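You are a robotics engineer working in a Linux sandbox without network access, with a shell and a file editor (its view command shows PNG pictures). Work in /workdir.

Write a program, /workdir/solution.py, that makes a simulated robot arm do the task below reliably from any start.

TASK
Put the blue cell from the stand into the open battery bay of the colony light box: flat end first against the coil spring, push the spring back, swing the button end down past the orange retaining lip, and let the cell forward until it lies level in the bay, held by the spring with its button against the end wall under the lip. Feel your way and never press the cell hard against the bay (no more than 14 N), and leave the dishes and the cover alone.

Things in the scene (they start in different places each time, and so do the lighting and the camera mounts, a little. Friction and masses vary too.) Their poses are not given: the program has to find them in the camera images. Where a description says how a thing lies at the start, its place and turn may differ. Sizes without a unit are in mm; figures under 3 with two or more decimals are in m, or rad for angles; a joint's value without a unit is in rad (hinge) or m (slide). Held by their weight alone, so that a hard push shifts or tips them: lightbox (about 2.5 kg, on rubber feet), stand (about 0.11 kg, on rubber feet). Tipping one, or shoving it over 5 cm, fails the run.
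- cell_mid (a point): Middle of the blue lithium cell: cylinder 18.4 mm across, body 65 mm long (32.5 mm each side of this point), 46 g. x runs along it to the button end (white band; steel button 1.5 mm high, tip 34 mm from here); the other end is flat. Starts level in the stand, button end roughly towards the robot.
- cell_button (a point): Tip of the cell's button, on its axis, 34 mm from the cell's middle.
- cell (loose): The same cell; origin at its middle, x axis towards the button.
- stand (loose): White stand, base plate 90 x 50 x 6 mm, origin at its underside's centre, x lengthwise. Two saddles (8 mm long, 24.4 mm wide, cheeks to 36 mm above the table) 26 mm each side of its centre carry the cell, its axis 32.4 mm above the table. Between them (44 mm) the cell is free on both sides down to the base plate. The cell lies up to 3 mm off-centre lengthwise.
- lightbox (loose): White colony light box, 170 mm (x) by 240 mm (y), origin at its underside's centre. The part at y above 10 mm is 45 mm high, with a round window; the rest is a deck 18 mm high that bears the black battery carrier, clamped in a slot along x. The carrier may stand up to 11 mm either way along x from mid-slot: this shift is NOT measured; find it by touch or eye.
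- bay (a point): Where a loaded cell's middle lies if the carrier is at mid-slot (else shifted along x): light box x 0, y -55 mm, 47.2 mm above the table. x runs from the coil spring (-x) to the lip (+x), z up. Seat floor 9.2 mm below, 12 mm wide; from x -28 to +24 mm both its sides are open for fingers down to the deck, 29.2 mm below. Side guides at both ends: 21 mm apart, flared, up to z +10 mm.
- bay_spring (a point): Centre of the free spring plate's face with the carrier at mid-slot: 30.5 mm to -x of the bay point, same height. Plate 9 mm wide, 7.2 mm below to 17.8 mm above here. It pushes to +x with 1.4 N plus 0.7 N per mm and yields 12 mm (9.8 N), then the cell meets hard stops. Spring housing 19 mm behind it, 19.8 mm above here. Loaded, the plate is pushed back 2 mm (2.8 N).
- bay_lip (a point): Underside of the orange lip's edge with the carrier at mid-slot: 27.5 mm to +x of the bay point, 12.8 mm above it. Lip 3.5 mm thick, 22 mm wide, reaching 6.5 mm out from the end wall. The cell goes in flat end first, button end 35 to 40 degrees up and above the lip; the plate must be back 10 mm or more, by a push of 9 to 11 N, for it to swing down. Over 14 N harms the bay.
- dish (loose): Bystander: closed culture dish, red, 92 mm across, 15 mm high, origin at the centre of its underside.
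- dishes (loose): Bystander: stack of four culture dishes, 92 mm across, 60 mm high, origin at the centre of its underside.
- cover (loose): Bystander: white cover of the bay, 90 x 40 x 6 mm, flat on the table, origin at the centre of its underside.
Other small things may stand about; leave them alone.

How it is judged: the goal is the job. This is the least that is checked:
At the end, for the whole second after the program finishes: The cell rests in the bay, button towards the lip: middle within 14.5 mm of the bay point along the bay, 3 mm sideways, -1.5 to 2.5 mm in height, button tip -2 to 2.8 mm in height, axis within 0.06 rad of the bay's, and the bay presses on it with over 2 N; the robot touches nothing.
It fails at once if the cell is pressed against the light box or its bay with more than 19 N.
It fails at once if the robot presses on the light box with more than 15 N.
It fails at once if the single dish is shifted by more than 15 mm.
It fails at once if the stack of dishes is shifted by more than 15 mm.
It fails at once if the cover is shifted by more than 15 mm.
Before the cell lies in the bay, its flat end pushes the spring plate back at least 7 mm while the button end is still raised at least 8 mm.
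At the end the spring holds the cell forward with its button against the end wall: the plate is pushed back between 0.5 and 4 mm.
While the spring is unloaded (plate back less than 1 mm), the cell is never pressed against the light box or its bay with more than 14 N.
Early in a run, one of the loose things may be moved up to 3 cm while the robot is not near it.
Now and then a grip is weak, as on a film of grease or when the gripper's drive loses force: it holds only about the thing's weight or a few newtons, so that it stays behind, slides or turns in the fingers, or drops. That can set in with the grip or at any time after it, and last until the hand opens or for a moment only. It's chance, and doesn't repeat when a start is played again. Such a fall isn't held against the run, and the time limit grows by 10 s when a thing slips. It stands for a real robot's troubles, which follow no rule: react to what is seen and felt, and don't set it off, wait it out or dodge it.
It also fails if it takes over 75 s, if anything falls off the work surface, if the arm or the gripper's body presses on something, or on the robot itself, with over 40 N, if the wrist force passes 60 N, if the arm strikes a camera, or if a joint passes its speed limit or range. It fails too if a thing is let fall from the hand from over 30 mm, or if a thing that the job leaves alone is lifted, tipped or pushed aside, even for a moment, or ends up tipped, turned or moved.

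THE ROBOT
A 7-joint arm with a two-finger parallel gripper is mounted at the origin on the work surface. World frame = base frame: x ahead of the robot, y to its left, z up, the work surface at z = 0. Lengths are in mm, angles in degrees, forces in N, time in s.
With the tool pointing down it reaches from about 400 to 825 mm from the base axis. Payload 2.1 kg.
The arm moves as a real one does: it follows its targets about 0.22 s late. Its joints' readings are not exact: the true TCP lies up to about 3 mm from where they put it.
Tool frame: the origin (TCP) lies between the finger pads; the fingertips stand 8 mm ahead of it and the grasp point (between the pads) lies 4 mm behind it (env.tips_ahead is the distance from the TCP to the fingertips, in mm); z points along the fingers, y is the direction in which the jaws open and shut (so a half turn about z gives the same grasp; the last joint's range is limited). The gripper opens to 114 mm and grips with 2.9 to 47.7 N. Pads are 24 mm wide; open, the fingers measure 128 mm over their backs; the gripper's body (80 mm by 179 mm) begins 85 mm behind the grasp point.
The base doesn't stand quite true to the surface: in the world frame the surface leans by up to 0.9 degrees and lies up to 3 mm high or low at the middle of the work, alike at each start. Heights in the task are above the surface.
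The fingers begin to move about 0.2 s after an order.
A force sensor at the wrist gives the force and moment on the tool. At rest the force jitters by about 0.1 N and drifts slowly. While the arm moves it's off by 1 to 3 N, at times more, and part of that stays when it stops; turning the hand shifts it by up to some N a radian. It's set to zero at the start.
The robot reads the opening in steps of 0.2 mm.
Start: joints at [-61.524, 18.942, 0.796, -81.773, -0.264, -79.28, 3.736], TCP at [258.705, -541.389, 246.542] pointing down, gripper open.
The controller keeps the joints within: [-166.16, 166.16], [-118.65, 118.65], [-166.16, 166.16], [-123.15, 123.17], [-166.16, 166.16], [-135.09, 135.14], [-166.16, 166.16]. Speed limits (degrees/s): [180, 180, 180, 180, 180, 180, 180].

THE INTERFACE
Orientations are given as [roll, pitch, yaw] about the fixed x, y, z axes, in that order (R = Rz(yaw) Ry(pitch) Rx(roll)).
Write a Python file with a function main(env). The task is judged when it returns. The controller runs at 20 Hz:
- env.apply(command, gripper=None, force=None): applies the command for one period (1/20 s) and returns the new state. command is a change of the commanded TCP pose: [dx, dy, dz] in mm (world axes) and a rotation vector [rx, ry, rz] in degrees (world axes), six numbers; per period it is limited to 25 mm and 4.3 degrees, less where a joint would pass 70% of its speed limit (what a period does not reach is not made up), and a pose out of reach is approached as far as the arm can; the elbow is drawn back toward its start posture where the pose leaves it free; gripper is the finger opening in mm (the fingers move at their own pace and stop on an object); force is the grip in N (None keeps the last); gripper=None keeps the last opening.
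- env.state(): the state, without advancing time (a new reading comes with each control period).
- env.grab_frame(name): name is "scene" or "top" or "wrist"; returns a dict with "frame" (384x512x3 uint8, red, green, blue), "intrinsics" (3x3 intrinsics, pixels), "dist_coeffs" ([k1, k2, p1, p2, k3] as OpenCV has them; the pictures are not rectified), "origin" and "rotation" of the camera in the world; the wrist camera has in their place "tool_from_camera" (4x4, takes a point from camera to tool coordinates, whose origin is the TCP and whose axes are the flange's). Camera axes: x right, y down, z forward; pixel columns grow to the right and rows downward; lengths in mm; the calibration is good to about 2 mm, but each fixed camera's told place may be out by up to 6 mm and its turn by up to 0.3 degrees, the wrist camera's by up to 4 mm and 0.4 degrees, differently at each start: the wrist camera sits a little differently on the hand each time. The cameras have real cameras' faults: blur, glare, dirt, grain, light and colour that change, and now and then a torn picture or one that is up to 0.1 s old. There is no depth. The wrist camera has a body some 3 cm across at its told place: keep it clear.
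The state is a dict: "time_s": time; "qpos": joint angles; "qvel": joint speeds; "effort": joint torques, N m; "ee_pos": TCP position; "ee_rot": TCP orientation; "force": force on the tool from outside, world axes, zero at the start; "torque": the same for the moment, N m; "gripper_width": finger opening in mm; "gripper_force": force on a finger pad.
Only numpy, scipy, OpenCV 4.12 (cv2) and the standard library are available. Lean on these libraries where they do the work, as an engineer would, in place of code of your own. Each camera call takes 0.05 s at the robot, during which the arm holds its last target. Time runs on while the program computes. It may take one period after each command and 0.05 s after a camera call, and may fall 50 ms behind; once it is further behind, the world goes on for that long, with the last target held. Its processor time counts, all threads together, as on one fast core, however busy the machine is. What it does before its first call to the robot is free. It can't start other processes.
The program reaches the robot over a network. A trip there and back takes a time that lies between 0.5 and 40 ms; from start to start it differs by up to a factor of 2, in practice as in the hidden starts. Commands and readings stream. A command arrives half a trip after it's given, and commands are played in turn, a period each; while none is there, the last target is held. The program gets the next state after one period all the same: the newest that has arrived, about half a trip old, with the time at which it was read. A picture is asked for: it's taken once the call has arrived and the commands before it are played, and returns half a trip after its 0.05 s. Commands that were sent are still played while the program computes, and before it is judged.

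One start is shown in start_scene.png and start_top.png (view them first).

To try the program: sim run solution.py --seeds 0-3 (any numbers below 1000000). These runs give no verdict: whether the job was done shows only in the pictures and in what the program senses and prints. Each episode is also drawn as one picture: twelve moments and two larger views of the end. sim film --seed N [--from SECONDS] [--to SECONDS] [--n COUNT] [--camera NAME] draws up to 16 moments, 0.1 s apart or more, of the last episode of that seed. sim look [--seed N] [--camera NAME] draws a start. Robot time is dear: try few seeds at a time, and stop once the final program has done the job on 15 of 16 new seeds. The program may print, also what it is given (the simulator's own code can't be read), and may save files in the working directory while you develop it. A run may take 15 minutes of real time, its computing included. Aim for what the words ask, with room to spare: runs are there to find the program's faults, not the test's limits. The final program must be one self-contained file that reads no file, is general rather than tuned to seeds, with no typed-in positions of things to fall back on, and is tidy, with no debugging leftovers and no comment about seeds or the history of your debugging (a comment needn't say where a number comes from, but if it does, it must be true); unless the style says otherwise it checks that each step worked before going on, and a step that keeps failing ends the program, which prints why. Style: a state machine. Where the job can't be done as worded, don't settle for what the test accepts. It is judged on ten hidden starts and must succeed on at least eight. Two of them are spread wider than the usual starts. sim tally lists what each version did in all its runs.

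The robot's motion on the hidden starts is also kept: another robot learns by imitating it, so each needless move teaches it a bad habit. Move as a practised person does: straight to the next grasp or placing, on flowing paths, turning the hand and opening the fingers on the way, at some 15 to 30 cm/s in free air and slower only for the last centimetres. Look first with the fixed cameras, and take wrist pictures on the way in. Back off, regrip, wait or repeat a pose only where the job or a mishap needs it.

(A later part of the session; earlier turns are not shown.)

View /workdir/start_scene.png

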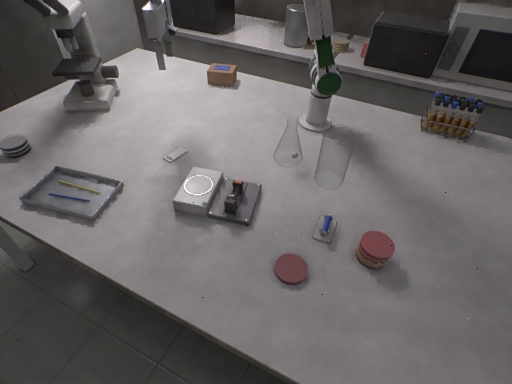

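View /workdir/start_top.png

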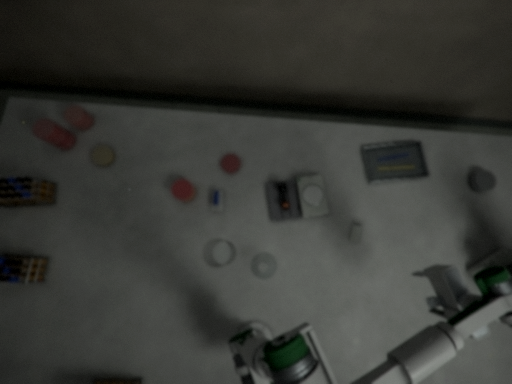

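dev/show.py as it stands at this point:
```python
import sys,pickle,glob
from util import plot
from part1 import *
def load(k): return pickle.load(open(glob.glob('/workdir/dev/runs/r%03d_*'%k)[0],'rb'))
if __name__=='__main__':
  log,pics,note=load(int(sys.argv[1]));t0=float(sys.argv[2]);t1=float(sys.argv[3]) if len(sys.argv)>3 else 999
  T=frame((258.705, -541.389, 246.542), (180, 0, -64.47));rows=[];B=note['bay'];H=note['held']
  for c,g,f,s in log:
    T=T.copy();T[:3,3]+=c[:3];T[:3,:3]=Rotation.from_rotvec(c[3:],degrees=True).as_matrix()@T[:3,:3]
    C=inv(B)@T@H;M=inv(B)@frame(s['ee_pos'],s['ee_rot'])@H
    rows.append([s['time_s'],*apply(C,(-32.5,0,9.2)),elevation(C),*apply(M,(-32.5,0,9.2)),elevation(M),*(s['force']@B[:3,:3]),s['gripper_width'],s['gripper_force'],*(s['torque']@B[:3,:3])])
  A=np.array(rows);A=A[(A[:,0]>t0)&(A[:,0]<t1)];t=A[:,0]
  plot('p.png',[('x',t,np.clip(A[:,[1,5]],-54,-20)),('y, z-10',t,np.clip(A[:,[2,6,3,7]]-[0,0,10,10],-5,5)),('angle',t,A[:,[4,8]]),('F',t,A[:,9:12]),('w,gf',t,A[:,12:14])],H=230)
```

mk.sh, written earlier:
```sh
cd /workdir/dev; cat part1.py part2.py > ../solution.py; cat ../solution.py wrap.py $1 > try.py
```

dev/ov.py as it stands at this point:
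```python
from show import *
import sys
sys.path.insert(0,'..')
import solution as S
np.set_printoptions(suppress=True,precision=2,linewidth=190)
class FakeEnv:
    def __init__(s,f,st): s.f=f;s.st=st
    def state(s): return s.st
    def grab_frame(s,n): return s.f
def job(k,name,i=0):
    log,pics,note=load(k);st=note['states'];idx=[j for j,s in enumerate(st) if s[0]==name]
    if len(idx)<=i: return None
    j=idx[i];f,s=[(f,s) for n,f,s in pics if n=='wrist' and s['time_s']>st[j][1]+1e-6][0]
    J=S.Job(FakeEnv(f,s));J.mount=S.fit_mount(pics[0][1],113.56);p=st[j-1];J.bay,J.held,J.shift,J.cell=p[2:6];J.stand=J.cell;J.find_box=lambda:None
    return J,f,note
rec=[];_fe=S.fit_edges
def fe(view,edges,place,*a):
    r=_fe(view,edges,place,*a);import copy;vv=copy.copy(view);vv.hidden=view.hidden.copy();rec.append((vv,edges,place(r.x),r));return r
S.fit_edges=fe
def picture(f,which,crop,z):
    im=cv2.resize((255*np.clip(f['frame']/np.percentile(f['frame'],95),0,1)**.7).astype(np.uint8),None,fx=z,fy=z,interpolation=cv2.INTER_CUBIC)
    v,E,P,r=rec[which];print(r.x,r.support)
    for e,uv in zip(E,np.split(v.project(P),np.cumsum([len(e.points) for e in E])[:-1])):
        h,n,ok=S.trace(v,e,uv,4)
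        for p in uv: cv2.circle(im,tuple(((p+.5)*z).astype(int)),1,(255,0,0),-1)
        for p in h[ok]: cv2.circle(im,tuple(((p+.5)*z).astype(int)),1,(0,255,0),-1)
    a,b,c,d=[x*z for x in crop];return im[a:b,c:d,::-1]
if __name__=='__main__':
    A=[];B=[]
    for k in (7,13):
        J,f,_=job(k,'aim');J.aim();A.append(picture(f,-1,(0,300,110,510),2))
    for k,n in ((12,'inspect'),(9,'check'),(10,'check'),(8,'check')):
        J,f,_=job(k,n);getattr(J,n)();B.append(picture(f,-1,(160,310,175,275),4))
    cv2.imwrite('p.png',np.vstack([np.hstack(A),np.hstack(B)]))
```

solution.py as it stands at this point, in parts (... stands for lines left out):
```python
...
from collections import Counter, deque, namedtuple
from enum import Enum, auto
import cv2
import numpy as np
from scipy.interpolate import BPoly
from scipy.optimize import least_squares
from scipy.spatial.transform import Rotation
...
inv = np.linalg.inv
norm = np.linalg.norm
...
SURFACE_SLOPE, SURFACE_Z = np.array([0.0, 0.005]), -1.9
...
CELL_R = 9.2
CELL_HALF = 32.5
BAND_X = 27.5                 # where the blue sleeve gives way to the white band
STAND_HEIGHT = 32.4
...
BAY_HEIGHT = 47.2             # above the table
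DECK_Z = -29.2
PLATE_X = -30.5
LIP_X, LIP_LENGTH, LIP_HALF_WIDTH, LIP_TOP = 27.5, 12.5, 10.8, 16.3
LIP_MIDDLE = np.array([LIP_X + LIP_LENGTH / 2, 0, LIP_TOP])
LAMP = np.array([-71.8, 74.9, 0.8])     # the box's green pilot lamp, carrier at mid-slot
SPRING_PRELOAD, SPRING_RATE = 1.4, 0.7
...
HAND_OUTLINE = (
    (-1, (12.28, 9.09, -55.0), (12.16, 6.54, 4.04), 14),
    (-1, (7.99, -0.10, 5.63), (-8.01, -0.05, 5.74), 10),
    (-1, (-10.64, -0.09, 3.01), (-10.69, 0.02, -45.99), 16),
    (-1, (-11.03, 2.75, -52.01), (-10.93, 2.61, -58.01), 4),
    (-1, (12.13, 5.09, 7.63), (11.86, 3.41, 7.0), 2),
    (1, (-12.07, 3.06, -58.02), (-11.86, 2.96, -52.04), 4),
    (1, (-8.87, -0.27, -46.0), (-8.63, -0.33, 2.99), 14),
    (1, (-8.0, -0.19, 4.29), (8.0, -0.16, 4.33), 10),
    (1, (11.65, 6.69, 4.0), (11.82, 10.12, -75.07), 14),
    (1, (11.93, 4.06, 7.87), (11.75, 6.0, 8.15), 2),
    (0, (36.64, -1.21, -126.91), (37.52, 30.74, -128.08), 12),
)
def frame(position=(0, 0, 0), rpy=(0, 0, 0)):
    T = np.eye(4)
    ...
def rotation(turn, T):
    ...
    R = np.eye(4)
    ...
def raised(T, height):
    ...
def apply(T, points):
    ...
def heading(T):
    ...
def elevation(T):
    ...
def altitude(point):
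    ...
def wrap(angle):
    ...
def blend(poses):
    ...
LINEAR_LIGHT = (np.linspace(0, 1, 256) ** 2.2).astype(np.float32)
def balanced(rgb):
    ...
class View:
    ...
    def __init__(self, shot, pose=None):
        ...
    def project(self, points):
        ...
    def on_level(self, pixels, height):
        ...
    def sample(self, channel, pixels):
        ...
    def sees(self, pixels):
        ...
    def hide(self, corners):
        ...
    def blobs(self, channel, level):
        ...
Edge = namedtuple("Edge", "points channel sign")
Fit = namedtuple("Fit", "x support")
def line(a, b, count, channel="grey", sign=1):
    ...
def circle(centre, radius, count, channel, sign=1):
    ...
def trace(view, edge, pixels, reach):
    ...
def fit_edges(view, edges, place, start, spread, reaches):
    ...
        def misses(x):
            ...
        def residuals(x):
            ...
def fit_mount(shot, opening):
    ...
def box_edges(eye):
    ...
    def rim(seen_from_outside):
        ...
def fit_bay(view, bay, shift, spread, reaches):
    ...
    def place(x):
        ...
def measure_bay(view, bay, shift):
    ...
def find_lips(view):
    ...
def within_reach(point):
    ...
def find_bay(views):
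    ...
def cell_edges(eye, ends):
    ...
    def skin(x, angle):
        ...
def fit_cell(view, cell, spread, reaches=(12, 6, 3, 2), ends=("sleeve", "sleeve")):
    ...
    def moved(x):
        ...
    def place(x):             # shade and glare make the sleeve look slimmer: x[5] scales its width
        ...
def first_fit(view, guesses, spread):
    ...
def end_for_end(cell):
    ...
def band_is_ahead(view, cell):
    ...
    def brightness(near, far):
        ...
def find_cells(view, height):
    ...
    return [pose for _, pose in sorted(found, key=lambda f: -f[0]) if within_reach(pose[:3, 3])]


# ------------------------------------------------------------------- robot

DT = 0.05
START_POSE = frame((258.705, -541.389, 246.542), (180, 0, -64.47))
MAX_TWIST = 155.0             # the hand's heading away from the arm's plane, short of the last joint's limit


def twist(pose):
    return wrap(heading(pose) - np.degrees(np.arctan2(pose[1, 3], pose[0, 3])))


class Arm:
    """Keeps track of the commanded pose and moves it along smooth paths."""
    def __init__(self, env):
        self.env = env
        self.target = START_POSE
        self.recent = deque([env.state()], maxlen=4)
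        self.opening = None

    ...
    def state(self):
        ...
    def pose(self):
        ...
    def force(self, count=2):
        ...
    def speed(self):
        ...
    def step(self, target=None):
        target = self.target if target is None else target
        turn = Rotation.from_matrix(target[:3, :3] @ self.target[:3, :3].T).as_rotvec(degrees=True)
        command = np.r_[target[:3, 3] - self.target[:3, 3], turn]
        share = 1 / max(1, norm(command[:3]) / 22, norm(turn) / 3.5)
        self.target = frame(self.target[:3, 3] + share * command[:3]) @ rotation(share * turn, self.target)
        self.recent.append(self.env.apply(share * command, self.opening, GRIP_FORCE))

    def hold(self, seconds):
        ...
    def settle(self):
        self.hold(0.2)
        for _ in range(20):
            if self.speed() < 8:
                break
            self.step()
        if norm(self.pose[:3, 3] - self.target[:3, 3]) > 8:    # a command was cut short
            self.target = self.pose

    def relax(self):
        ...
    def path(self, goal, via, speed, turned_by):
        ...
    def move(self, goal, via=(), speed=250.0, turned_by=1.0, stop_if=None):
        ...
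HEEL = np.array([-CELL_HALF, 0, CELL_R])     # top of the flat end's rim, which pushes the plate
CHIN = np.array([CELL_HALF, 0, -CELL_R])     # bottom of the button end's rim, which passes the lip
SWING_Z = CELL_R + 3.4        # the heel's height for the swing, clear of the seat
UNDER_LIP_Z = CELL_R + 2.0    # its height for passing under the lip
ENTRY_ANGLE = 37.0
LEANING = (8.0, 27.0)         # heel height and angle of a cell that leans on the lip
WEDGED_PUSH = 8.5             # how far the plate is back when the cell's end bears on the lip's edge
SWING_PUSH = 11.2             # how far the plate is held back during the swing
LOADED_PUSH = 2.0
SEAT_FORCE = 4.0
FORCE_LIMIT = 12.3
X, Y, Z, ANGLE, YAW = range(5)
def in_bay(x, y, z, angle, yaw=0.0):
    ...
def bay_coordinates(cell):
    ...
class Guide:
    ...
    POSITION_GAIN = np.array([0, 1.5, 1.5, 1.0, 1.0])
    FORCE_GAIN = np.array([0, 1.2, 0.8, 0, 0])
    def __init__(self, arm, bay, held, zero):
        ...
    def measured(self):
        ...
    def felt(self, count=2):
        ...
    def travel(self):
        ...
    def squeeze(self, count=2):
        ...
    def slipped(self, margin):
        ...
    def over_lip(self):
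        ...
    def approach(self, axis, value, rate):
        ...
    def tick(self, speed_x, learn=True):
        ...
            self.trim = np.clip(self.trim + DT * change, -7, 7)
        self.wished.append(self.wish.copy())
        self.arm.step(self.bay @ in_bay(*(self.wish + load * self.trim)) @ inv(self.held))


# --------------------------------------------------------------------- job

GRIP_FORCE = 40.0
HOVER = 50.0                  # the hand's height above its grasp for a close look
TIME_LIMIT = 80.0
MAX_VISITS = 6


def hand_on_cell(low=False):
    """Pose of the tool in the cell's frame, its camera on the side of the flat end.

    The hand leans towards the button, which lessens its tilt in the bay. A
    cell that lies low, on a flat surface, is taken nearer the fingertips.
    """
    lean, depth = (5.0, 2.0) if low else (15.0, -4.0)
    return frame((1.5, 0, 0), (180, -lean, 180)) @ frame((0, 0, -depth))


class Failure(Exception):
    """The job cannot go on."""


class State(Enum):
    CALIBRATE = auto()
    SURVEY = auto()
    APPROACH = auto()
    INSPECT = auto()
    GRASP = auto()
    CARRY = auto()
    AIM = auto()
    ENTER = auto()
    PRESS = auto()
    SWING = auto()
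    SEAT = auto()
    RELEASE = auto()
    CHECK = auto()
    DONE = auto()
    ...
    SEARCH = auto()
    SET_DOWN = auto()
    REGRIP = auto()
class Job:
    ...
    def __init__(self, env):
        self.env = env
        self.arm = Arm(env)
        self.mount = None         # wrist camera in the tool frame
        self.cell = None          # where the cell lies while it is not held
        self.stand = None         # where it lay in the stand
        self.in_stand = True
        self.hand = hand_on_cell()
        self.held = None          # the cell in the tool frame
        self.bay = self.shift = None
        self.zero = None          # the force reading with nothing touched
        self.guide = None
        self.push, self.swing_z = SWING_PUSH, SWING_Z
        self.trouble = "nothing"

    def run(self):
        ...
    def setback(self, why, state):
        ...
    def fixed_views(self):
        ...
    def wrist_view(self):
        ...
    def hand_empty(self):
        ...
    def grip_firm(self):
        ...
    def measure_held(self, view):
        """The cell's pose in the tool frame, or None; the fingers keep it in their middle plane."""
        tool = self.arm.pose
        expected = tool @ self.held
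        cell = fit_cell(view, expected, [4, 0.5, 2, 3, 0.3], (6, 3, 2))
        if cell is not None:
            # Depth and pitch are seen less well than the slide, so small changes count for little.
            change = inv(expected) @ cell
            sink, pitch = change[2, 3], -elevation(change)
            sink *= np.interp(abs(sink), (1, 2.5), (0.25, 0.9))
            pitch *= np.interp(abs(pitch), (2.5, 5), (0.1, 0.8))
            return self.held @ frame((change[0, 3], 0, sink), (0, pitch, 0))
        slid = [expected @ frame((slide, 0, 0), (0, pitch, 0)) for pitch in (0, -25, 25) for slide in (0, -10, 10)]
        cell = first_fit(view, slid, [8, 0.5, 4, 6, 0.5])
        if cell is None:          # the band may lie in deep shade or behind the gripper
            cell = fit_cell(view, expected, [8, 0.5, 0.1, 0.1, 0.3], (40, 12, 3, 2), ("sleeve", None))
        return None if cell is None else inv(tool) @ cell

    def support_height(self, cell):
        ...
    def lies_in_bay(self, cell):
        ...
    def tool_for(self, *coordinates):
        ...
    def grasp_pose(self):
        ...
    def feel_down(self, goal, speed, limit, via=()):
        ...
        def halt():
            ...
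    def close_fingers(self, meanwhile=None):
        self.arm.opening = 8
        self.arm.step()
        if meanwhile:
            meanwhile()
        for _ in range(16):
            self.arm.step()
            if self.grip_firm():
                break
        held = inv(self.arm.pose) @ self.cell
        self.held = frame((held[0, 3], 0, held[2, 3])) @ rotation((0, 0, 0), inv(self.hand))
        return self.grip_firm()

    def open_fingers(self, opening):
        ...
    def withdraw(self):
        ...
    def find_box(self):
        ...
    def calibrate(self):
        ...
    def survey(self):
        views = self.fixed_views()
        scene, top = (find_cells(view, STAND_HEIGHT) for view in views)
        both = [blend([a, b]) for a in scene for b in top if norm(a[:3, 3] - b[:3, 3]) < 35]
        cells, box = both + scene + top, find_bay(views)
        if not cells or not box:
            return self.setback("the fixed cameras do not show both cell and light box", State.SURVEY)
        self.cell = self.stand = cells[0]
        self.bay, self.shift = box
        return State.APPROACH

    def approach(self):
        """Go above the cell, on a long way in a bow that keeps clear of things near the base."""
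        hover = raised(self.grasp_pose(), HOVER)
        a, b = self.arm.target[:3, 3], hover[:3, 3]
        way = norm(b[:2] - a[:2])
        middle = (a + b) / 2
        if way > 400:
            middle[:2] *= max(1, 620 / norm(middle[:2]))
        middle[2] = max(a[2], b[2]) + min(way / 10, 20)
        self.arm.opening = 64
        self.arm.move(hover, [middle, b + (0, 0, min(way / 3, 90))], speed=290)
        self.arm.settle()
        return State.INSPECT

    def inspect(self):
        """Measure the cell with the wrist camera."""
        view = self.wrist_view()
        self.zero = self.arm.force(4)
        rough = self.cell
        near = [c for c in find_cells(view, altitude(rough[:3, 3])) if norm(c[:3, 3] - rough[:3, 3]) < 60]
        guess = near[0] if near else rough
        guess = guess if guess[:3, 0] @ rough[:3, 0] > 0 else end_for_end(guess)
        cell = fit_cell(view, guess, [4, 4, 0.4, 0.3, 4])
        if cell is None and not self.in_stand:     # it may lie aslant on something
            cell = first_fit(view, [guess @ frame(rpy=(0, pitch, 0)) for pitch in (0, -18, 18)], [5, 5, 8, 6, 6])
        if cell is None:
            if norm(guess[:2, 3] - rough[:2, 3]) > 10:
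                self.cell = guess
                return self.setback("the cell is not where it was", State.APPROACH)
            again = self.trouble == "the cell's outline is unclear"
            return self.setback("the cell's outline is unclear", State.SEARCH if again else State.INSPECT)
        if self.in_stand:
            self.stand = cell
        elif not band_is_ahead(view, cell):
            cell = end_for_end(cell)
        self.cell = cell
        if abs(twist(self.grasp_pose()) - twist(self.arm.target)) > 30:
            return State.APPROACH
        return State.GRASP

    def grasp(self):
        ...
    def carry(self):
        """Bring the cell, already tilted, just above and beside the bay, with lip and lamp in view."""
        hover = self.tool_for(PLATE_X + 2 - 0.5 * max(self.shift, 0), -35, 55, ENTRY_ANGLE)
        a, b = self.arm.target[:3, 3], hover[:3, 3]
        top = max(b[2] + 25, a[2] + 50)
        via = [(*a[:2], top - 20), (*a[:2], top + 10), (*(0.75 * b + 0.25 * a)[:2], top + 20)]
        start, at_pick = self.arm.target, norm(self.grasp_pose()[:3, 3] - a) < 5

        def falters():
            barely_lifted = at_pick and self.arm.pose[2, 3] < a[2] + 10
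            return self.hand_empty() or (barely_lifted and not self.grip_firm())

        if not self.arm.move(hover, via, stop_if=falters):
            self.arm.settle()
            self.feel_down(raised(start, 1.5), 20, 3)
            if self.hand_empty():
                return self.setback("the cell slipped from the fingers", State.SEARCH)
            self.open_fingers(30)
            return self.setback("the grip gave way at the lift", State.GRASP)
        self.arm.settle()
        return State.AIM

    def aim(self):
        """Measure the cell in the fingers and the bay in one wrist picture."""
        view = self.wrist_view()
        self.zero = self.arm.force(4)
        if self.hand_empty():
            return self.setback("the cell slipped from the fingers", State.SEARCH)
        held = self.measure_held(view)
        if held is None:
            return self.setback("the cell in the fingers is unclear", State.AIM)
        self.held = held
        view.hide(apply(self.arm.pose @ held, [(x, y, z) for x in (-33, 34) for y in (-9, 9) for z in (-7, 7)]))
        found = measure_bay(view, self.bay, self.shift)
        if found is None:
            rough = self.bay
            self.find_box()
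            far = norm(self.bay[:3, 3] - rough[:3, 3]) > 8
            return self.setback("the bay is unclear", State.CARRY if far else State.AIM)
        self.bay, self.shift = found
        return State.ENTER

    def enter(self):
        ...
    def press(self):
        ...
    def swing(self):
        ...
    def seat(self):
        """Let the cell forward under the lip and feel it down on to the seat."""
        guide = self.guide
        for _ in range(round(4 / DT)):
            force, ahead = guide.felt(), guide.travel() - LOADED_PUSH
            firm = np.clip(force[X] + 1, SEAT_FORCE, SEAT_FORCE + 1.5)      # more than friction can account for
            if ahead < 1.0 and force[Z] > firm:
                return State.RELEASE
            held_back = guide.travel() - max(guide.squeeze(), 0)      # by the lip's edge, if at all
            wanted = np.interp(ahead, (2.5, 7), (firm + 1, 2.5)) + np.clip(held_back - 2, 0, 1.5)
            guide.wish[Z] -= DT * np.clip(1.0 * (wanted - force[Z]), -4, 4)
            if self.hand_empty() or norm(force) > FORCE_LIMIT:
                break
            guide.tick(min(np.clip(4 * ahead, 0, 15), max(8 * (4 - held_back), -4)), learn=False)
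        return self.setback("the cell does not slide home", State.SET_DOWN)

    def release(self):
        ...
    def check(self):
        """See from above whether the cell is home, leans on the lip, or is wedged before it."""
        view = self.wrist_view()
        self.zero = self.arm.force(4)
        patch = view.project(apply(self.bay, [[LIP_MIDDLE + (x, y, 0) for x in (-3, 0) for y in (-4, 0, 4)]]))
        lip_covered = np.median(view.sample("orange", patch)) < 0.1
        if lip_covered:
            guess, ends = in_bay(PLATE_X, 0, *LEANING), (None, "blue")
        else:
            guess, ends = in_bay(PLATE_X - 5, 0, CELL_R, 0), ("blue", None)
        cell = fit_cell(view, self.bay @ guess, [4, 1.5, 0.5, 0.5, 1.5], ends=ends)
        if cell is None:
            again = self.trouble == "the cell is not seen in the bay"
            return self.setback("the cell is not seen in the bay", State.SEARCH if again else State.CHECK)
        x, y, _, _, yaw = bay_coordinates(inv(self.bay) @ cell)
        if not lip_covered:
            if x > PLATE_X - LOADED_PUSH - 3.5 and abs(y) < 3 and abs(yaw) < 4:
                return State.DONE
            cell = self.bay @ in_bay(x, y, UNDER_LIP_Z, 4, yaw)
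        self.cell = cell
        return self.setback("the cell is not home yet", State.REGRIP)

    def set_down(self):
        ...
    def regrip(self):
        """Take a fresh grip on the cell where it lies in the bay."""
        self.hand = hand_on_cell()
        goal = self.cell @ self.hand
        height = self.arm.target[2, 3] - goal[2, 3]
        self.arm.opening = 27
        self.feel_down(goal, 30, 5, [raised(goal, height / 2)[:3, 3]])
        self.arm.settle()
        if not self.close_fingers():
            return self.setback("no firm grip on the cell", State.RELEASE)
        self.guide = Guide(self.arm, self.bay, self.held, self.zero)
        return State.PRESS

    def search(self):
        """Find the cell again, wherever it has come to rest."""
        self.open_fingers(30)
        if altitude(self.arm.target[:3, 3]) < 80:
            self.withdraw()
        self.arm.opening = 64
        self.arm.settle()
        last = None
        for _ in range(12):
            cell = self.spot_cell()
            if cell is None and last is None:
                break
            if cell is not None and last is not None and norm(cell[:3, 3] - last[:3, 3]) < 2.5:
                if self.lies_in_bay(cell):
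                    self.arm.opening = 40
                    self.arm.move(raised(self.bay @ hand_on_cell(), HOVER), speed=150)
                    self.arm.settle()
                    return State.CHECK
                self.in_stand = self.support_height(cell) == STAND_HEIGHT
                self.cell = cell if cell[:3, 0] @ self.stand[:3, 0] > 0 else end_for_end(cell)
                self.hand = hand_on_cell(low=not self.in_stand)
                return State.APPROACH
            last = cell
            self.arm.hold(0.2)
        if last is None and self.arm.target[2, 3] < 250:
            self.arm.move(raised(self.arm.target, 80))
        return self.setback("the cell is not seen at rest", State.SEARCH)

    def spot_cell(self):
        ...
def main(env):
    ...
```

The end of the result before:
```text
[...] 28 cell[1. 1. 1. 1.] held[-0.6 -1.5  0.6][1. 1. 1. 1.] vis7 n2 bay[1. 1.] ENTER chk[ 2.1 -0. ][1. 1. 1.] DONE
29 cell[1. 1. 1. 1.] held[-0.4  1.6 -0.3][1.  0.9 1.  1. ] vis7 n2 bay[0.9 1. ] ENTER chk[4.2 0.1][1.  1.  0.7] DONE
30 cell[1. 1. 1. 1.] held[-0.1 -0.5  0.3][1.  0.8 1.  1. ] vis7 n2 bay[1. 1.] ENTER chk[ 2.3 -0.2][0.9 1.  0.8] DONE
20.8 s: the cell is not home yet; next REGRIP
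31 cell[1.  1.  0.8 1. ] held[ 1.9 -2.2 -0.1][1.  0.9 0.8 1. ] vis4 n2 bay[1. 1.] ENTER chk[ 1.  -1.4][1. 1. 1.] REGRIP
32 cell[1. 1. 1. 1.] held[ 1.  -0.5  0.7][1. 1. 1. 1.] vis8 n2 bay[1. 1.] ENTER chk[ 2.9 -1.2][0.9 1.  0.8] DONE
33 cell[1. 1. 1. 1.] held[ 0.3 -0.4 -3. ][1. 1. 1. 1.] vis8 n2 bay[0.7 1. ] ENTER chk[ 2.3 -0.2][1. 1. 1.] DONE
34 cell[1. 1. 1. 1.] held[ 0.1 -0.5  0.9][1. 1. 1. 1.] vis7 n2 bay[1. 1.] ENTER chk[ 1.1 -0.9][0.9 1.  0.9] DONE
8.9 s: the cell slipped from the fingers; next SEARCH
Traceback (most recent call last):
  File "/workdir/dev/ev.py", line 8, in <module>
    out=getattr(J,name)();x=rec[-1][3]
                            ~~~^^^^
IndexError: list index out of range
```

```bash
cd /workdir/dev; cat > jl.py <<'E'
from show import *
np.set_printoptions(suppress=True,precision=1,linewidth=190)
for k in range(int(sys.argv[1]),int(sys.argv[2])+1):
    log,pics,note=load(k);q=np.array([l[3]['qpos'] for l in log]);st=note['states']
    T=frame((258.705, -541.389, 246.542), (180, 0, -64.47));E={}
    for c,g,f,s in log:
        T=T.copy();T[:3,3]+=c[:3];T[:3,:3]=Rotation.from_rotvec(c[3:],degrees=True).as_matrix()@T[:3,:3]
        D=inv(T)@frame(s['ee_pos'],s['ee_rot']);E[s['time_s']]=(norm(D[:3,3]),np.degrees(Rotation.from_matrix(D[:3,:3]).magnitude()),s)
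    at=lambda t:E[max(x for x in E if x<=t+1e-6)]
    tg=[s[1] for s in st if s[0]=='carry'][0];e=at(tg)
    print(k,'cell r %.0f'%norm(e[2]['ee_pos'][:2]),'err',np.array(e[:2]),'q',e[2]['qpos'],'min q4,q6',q[:,[3,5]].min(0),'max q4,q6',q[:,[3,5]].max(0),'bay r %.0f'%(norm(note['bay'][:2,3]) if 'bay' in note else 0),'end',np.array(list(E.values())[-1][:2]))
E
python3 jl.py 7 35
```

```text
7 cell r 518 err [0.8 0.2] q [  33.7   16.8    4.  -119.8  -23.2  -37.8   77.4] min q4,q6 [-119.8  -83. ] max q4,q6 [-82.  -37.8] bay r 0 end [0.8 0.1]
8 cell r 546 err [1. 0.] q [  29.9   17.     3.7 -119.   -13.4  -30.8   33.5] min q4,q6 [-119.4  -85.4] max q4,q6 [-82.  -30.4] bay r 540 end [0.7 0. ]
9 cell r 475 err [0.3 0.1] q [  63.5   16.9  -29.1 -123.     9.2  -27.8    7.5] min q4,q6 [-123.   -86.5] max q4,q6 [-82.  -27.8] bay r 541 end [0. 0.]
10 cell r 552 err [1.1 0.1] q [  14.2   16.7    6.6 -118.3   -5.2  -30.3    6.8] min q4,q6 [-118.3  -86. ] max q4,q6 [-82. -30.] bay r 545 end [0.1 0. ]
11 cell r 513 err [0.4 0. ] q [  26.6   15.1   -2.9 -122.3  -12.6  -29.9   38. ] min q4,q6 [-122.3  -96.1] max q4,q6 [-57.9 -29.8] bay r 669 end [0.8 0. ]
12 cell r 481 err [0.2 0. ] q [  45.3   15.8   -7.2 -122.2  -19.5  -37.4   80.3] min q4,q6 [-122.5  -80.6] max q4,q6 [-82.  -33.1] bay r 485 end [0.7 0. ]
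13 cell r 635 err [0.5 0.1] q [   3.1   25.1    7.4 -105.2    1.6  -35.4  -17.3] min q4,q6 [-105.4  -91.6] max q4,q6 [-70.3 -35.4] bay r 0 end [2.1 0.2]
14 cell r 489 err [0.4 0. ] q [  61.2   15.3  -18.8 -122.9   -0.8  -28.4   21.4] min q4,q6 [-123.  -81.] max q4,q6 [-82.  -28.4] bay r 441 end [0.6 0. ]
15 cell r 518 err [1.  0.4] q [  33.8   16.9    3.8 -119.8  -23.2  -37.8   77.3] min q4,q6 [-122.4  -83.2] max q4,q6 [-82.  -29.9] bay r 495 end [0.7 0. ]
16 cell r 475 err [0.2 0.1] q [  63.6   16.8  -29.2 -123.     9.   -27.9    7.9] min q4,q6 [-123.   -86.7] max q4,q6 [-81.  -27.9] bay r 540 end [0.7 0. ]
17 cell r 635 err [0.4 0.1] q [   3.    25.     7.6 -105.3    1.6  -35.5  -17.3] min q4,q6 [-107.   -91.8] max q4,q6 [-68.9 -33.6] bay r 621 end [0.7 0. ]
18 cell r 605 err [1.1 0.1] q [  25.6   21.9    5.6 -110.8   -7.1  -32.7   12.3] min q4,q6 [-110.9  -89. ] max q4,q6 [-75.5 -32.7] bay r 584 end [6.2 0.3]
19 cell r 549 err [2.1 0.2] q [  20.5   17.3    5.6 -118.7  -16.6  -32.    41.4] min q4,q6 [-118.8  -95.5] max q4,q6 [-60.6 -32. ] bay r 657 end [0.7 0. ]
20 cell r 482 err [0.3 0. ] q [  39.7   15.6  -11.6 -122.7  -16.4  -34.5   68.3] min q4,q6 [-122.8  -88.2] max q4,q6 [-75.5 -33.7] bay r 589 end [0.7 0. ]
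21 cell r 590 err [1.2 0.1] q [  15.9   20.7    4.7 -112.9   -6.4  -31.9   11.6] min q4,q6 [-112.9  -96.9] max q4,q6 [-55.2 -31.8] bay r 680 end [0.8 0. ]
22 cell r 674 err [1.7 0.1] q [ 28.   29.5   6.1 -99.4 -17.9 -40.3  47.4] min q4,q6 [-106.4  -95.8] max q4,q6 [-56.8 -40.3] bay r 676 end [12.6  0.9]
23 cell r 605 err [1.3 0.1] q [  25.7   21.9    5.5 -110.8   -7.   -32.7   12.3] min q4,q6 [-112.5  -89.1] max q4,q6 [-75.4 -31.8] bay r 584 end [0.7 0. ]
24 cell r 674 err [0.9 0.1] q [ 29.5  29.7   3.9 -99.  -16.3 -40.1  46. ] min q4,q6 [-106.4  -95.9] max q4,q6 [-57.7 -38.5] bay r 676 end [0.7 0. ]
25 cell r 549 err [1.8 0.1] q [  20.3   17.2    5.8 -118.7  -16.6  -32.1   41.5] min q4,q6 [-118.8  -95.6] max q4,q6 [-59.7 -32.1] bay r 657 end [0.8 0. ]
26 cell r 482 err [0.3 0. ] q [  39.7   15.6  -11.7 -122.7  -16.3  -34.4   68.2] min q4,q6 [-122.8  -88.1] max q4,q6 [-75.4 -34.4] bay r 589 end [0. 0.]
27 cell r 590 err [0.9 0.1] q [  15.8   20.6    4.8 -112.9   -6.4  -31.9   11.5] min q4,q6 [-112.9  -97. ] max q4,q6 [-55.9 -31.9] bay r 680 end [0.4 0.1]
28 cell r 482 err [0.3 0. ] q [  39.8   15.6  -11.7 -122.7  -16.3  -34.4   68.2] min q4,q6 [-122.8  -88.2] max q4,q6 [-75.6 -33.5] bay r 589 end [0.7 0. ]
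29 cell r 543 err [1.9 0.1] q [  24.2   16.9    4.9 -119.3  -16.9  -32.    43.4] min q4,q6 [-119.3  -86.1] max q4,q6 [-82.  -31.3] bay r 543 end [0.7 0. ]
30 cell r 590 err [1.2 0.1] q [  16.    20.6    4.6 -112.8   -6.2  -31.9   11.4] min q4,q6 [-112.8  -96.9] max q4,q6 [-55.1 -31.9] bay r 680 end [0.9 0.1]
31 cell r 595 err [1.  0.5] q [  29.7   22.9    3.7 -110.4  -19.7  -37.6   58.6] min q4,q6 [-111.5 -101.8] max q4,q6 [-64.  -35.4] bay r 593 end [0. 0.]
32 cell r 612 err [0.6 0.1] q [  31.8   26.1    4.1 -105.5  -22.   -43.3   76.5] min q4,q6 [-114.9  -85.8] max q4,q6 [-82.  -32.8] bay r 554 end [0.7 0. ]
33 cell r 545 err [1.3 0.1] q [  27.9   16.7    3.9 -119.1  -12.3  -30.7   30.1] min q4,q6 [-119.5  -86.6] max q4,q6 [-81.2 -30.7] bay r 558 end [0.7 0. ]
34 cell r 531 err [1.8 0.1] q [  30.2   14.9    5.1 -121.2   -7.1  -29.5   14.3] min q4,q6 [-121.8  -95.2] max q4,q6 [-79.8 -29.5] bay r 506 end [1.  0.1]
35 cell r 642 err [0.8 0.1] q [  25.1   25.7    4.4 -105.2  -10.8  -35.3   24.8] min q4,q6 [-107.7 -105.7] max q4,q6 [-55.6 -34.8] bay r 629 end [0.8 0. ]
```

```bash
cd /workdir/dev; python3 - <<'E'
s=open('part2.py').read()
s=s.replace('''def twist(pose):''','''SHOULDER = np.array([0, 0, 213.6])
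WRIST = np.array([0, 0, -332.2])             # in the tool frame
WRIST_RANGE = (466.0, 895.0)  # from the shoulder, with the elbow short of its limits
GRIP_FORCE, LIGHT_GRIP = 40.0, 10.0


def overreach(pose):
    """How far a tool pose puts the wrist outside its comfortable range."""
    distance = norm(apply(pose, WRIST) - SHOULDER)
    return abs(distance - np.clip(distance, *WRIST_RANGE))


def twist(pose):''').replace("last joint's limit\n\n\nSHOULDER","last joint's limit\nSHOULDER")
s=s.replace("GRIP_FORCE = 40.0\nHOVER","HOVER")
s=s.replace("        self.opening = None\n","        self.opening, self.grip = None, GRIP_FORCE\n").replace("self.opening, GRIP_FORCE))","self.opening, self.grip))")
s=s.replace("self.target[:3, 3]) > 8:    # a command","self.target[:3, 3]) > 4:    # a command")
a=s.index('def hand_on_cell');b=s.index('class Failure')
s=s[:a]+'''def hand_on_cell(lean, low=False):
    """Pose of the tool in the cell's frame, leaning towards the button, camera at the flat end.

    A cell that lies low, on a flat surface, is taken nearer the fingertips.
    """
    depth = 1.0 + 12 * np.sin(np.radians(abs(lean))) if low else -4.0
    return frame((1.5, 0, 0), (180, -lean, 180)) @ frame((0, 0, -depth))


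def choose_hand(bay, cell=None, low=False):
    """The grasp whose lean shares the swing between both sides of upright, as far as the arm's reach allows."""
    poses = [bay, bay @ in_bay(PLATE_X - 8, -20, 60, ENTRY_ANGLE)] + ([] if cell is None else [cell])
    best, most = (5, 8) if low else (15, 22)

    def cost(lean):
        return max(overreach(pose @ hand_on_cell(lean, low)) for pose in poses) + 0.1 * abs(lean - best)

    return hand_on_cell(min(range(-10, most + 1), key=cost), low)


'''+s[b:]
s=s.replace("        self.hand = hand_on_cell()\n        self.held = None","        self.hand = None          # the tool in the cell's frame, as planned\n        self.held = None").replace("# the cell in the tool frame","# the cell in the tool frame, as measured")
s=s.replace("        self.bay, self.shift = box\n","        self.bay, self.shift = box\n        self.hand = choose_hand(self.bay, self.cell)\n")
s=s.replace("        self.hand = hand_on_cell()\n        goal","        self.hand = choose_hand(self.bay)\n        goal")
s=s.replace("raised(self.bay @ hand_on_cell(), HOVER)","raised(self.bay @ choose_hand(self.bay), HOVER)")
s=s.replace("self.hand = hand_on_cell(low=not self.in_stand)","self.hand = choose_hand(self.bay, self.cell, low=not self.in_stand)")
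s=s.replace('''        self.cell = cell
        if abs(twist(self.grasp_pose())''','''        self.cell = cell
        self.hand = choose_hand(self.bay, cell, low=not self.in_stand)
        if abs(twist(self.grasp_pose())''')
s=s.replace("        self.arm.opening = 8\n","        self.arm.opening, self.arm.grip = 8, GRIP_FORCE\n")
s=s.replace('''            held_back = guide''','''            if ahead < 2.5:       # a light grip lets the cell turn level on the seat
                self.arm.grip = LIGHT_GRIP
            held_back = guide''')
s=s.replace('''            if self.hand_empty() or norm(force) > FORCE_LIMIT:
                break''','''            if self.hand_empty() or norm(force) > FORCE_LIMIT or guide.measured[Z] < CELL_R - 5:
                break''')
s=s.replace("np.interp(abs(sink), (1, 2.5)","np.interp(abs(sink), (1.5, 3)").replace("np.interp(abs(pitch), (2.5, 5)","np.interp(abs(pitch), (3.5, 6.5)")
# other viewpoints after unclear pictures
s=s.replace("        self.trouble = \"nothing\"\n","        self.sidestep = 0.0       # change of viewpoint after unclear pictures\n        self.trouble = \"nothing\"\n")
s=s.replace("        hover = raised(self.grasp_pose(), HOVER)\n","        hover = raised(self.grasp_pose(), HOVER) @ frame((self.sidestep / 2, -self.sidestep / 2, 0))\n")
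s=s.replace('''            again = self.trouble == "the cell's outline is unclear"
''','''            again = self.trouble == "the cell's outline is unclear"
            self.sidestep += 10 * again
''')
s=s.replace("max(self.shift, 0), -35, 55, ENTRY_ANGLE)","max(self.shift, 0), -35 - self.sidestep, 55, ENTRY_ANGLE)")
s=s.replace('''            rough = self.bay
            self.find_box()
            far = norm(self.bay[:3, 3] - rough[:3, 3]) > 8
            return self.setback("the bay is unclear", State.CARRY if far else State.AIM)
''','''            if self.trouble != "the bay is unclear":
                return self.setback("the bay is unclear", State.AIM)
            self.find_box()
            self.sidestep += 10
            return self.setback("the bay is unclear", State.CARRY)
''')
s=s.replace('''        cell = fit_cell(view, self.bay @ guess, [4, 1.5, 0.5, 0.5, 1.5], ends=ends)
''','''            self.bay, self.shift = measure_bay(view, self.bay, self.shift) or (self.bay, self.shift)
        cell = fit_cell(view, self.bay @ guess, [4, 1.5, 0.5, 0.5, 1.5], ends=ends)
''')
open('part2.py','w').write(s)
E
sh mk.sh; sed -i 's/J.stand=J.cell;/J.stand=J.cell;J.hand=S.hand_on_cell(15);/' ov.py; python3 - <<'E'
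from ov import *
for k in range(3,36):
    r=job(k,'check')
    if not r: continue
    J,f,_=r;b=J.bay;rec.clear();o=J.check();print(k,(inv(b)@J.bay)[:3,3],rec[-1][3].x[:2],o.name,end=' | ')
E
```

```text
3 [-1.04  0.2   1.14] [ 3.23 -0.56] DONE | 4 [-0.39 -1.83  1.07] [2.66 1.82] DONE | 5 [-1.47  0.09  1.2 ] [2.59 0.15] DONE | 6 [ 0.4  -0.66 -0.82] [3.03 0.78] DONE | 8 [ 0.23  0.17 -0.08] [ 3.16 -0.35] DONE | 9 [ 0.81  0.06 -1.39] [ 2.51 -0.2 ] DONE | 10 [-0.43  0.21  1.23] [ 3.08 -0.28] DONE | 11 [-0.44  0.1   0.59] [ 2.68 -0.45] DONE | 12 [-0.2   0.47  1.02] [ 2.75 -0.72] DONE | 14 [-0.2  -0.12  0.4 ] [ 2.82 -0.09] DONE | 15 [-0.87  0.29  1.88] [ 3.2  -0.36] DONE | 16 [-0.09  0.18 -0.07] [ 2.84 -0.36] DONE | 17 [-0.42 -0.02  1.4 ] [ 2.96 -0.15] DONE | 19 [-1.46 -0.22  1.53] [3.47 0.2 ] DONE | 20 [-0.96  0.24  1.48] [ 2.77 -0.54] DONE | 21 [-0.77  0.17  0.9 ] [ 2.75 -0.63] DONE | 23 [-0.28 -0.19  1.22] [ 2.95 -0.1 ] DONE | 24 [-1.12  0.09  1.62] [ 3.1  -0.62] DONE | 25 [-1.16 -0.16  1.28] [3.54 0.06] DONE | 27 [-0.51  0.24  0.89] [ 0.1 -2.1] DONE | 28 [-0.56  0.25  1.19] [ 2.78 -0.19] DONE | 29 [ 0.95 -0.21 -0.36] [3.25 0.25] DONE | 30 [-0.56  0.31  0.88] [ 2.93 -0.41] DONE | 20.8 s: the cell is not home yet; next REGRIP
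31 [-0. -0.  0.] [ 1.02 -1.41] REGRIP | 32 [-0.55  0.52  1.43] [ 3.59 -1.57] DONE | 33 [-0.54  0.13  1.07] [ 2.92 -0.23] DONE | 34 [-2.27 -0.03  2.08] [ 3.5  -0.67] DONE | 35 [-1.17 -1.    1.07] [3.31 0.86] DONE |
```

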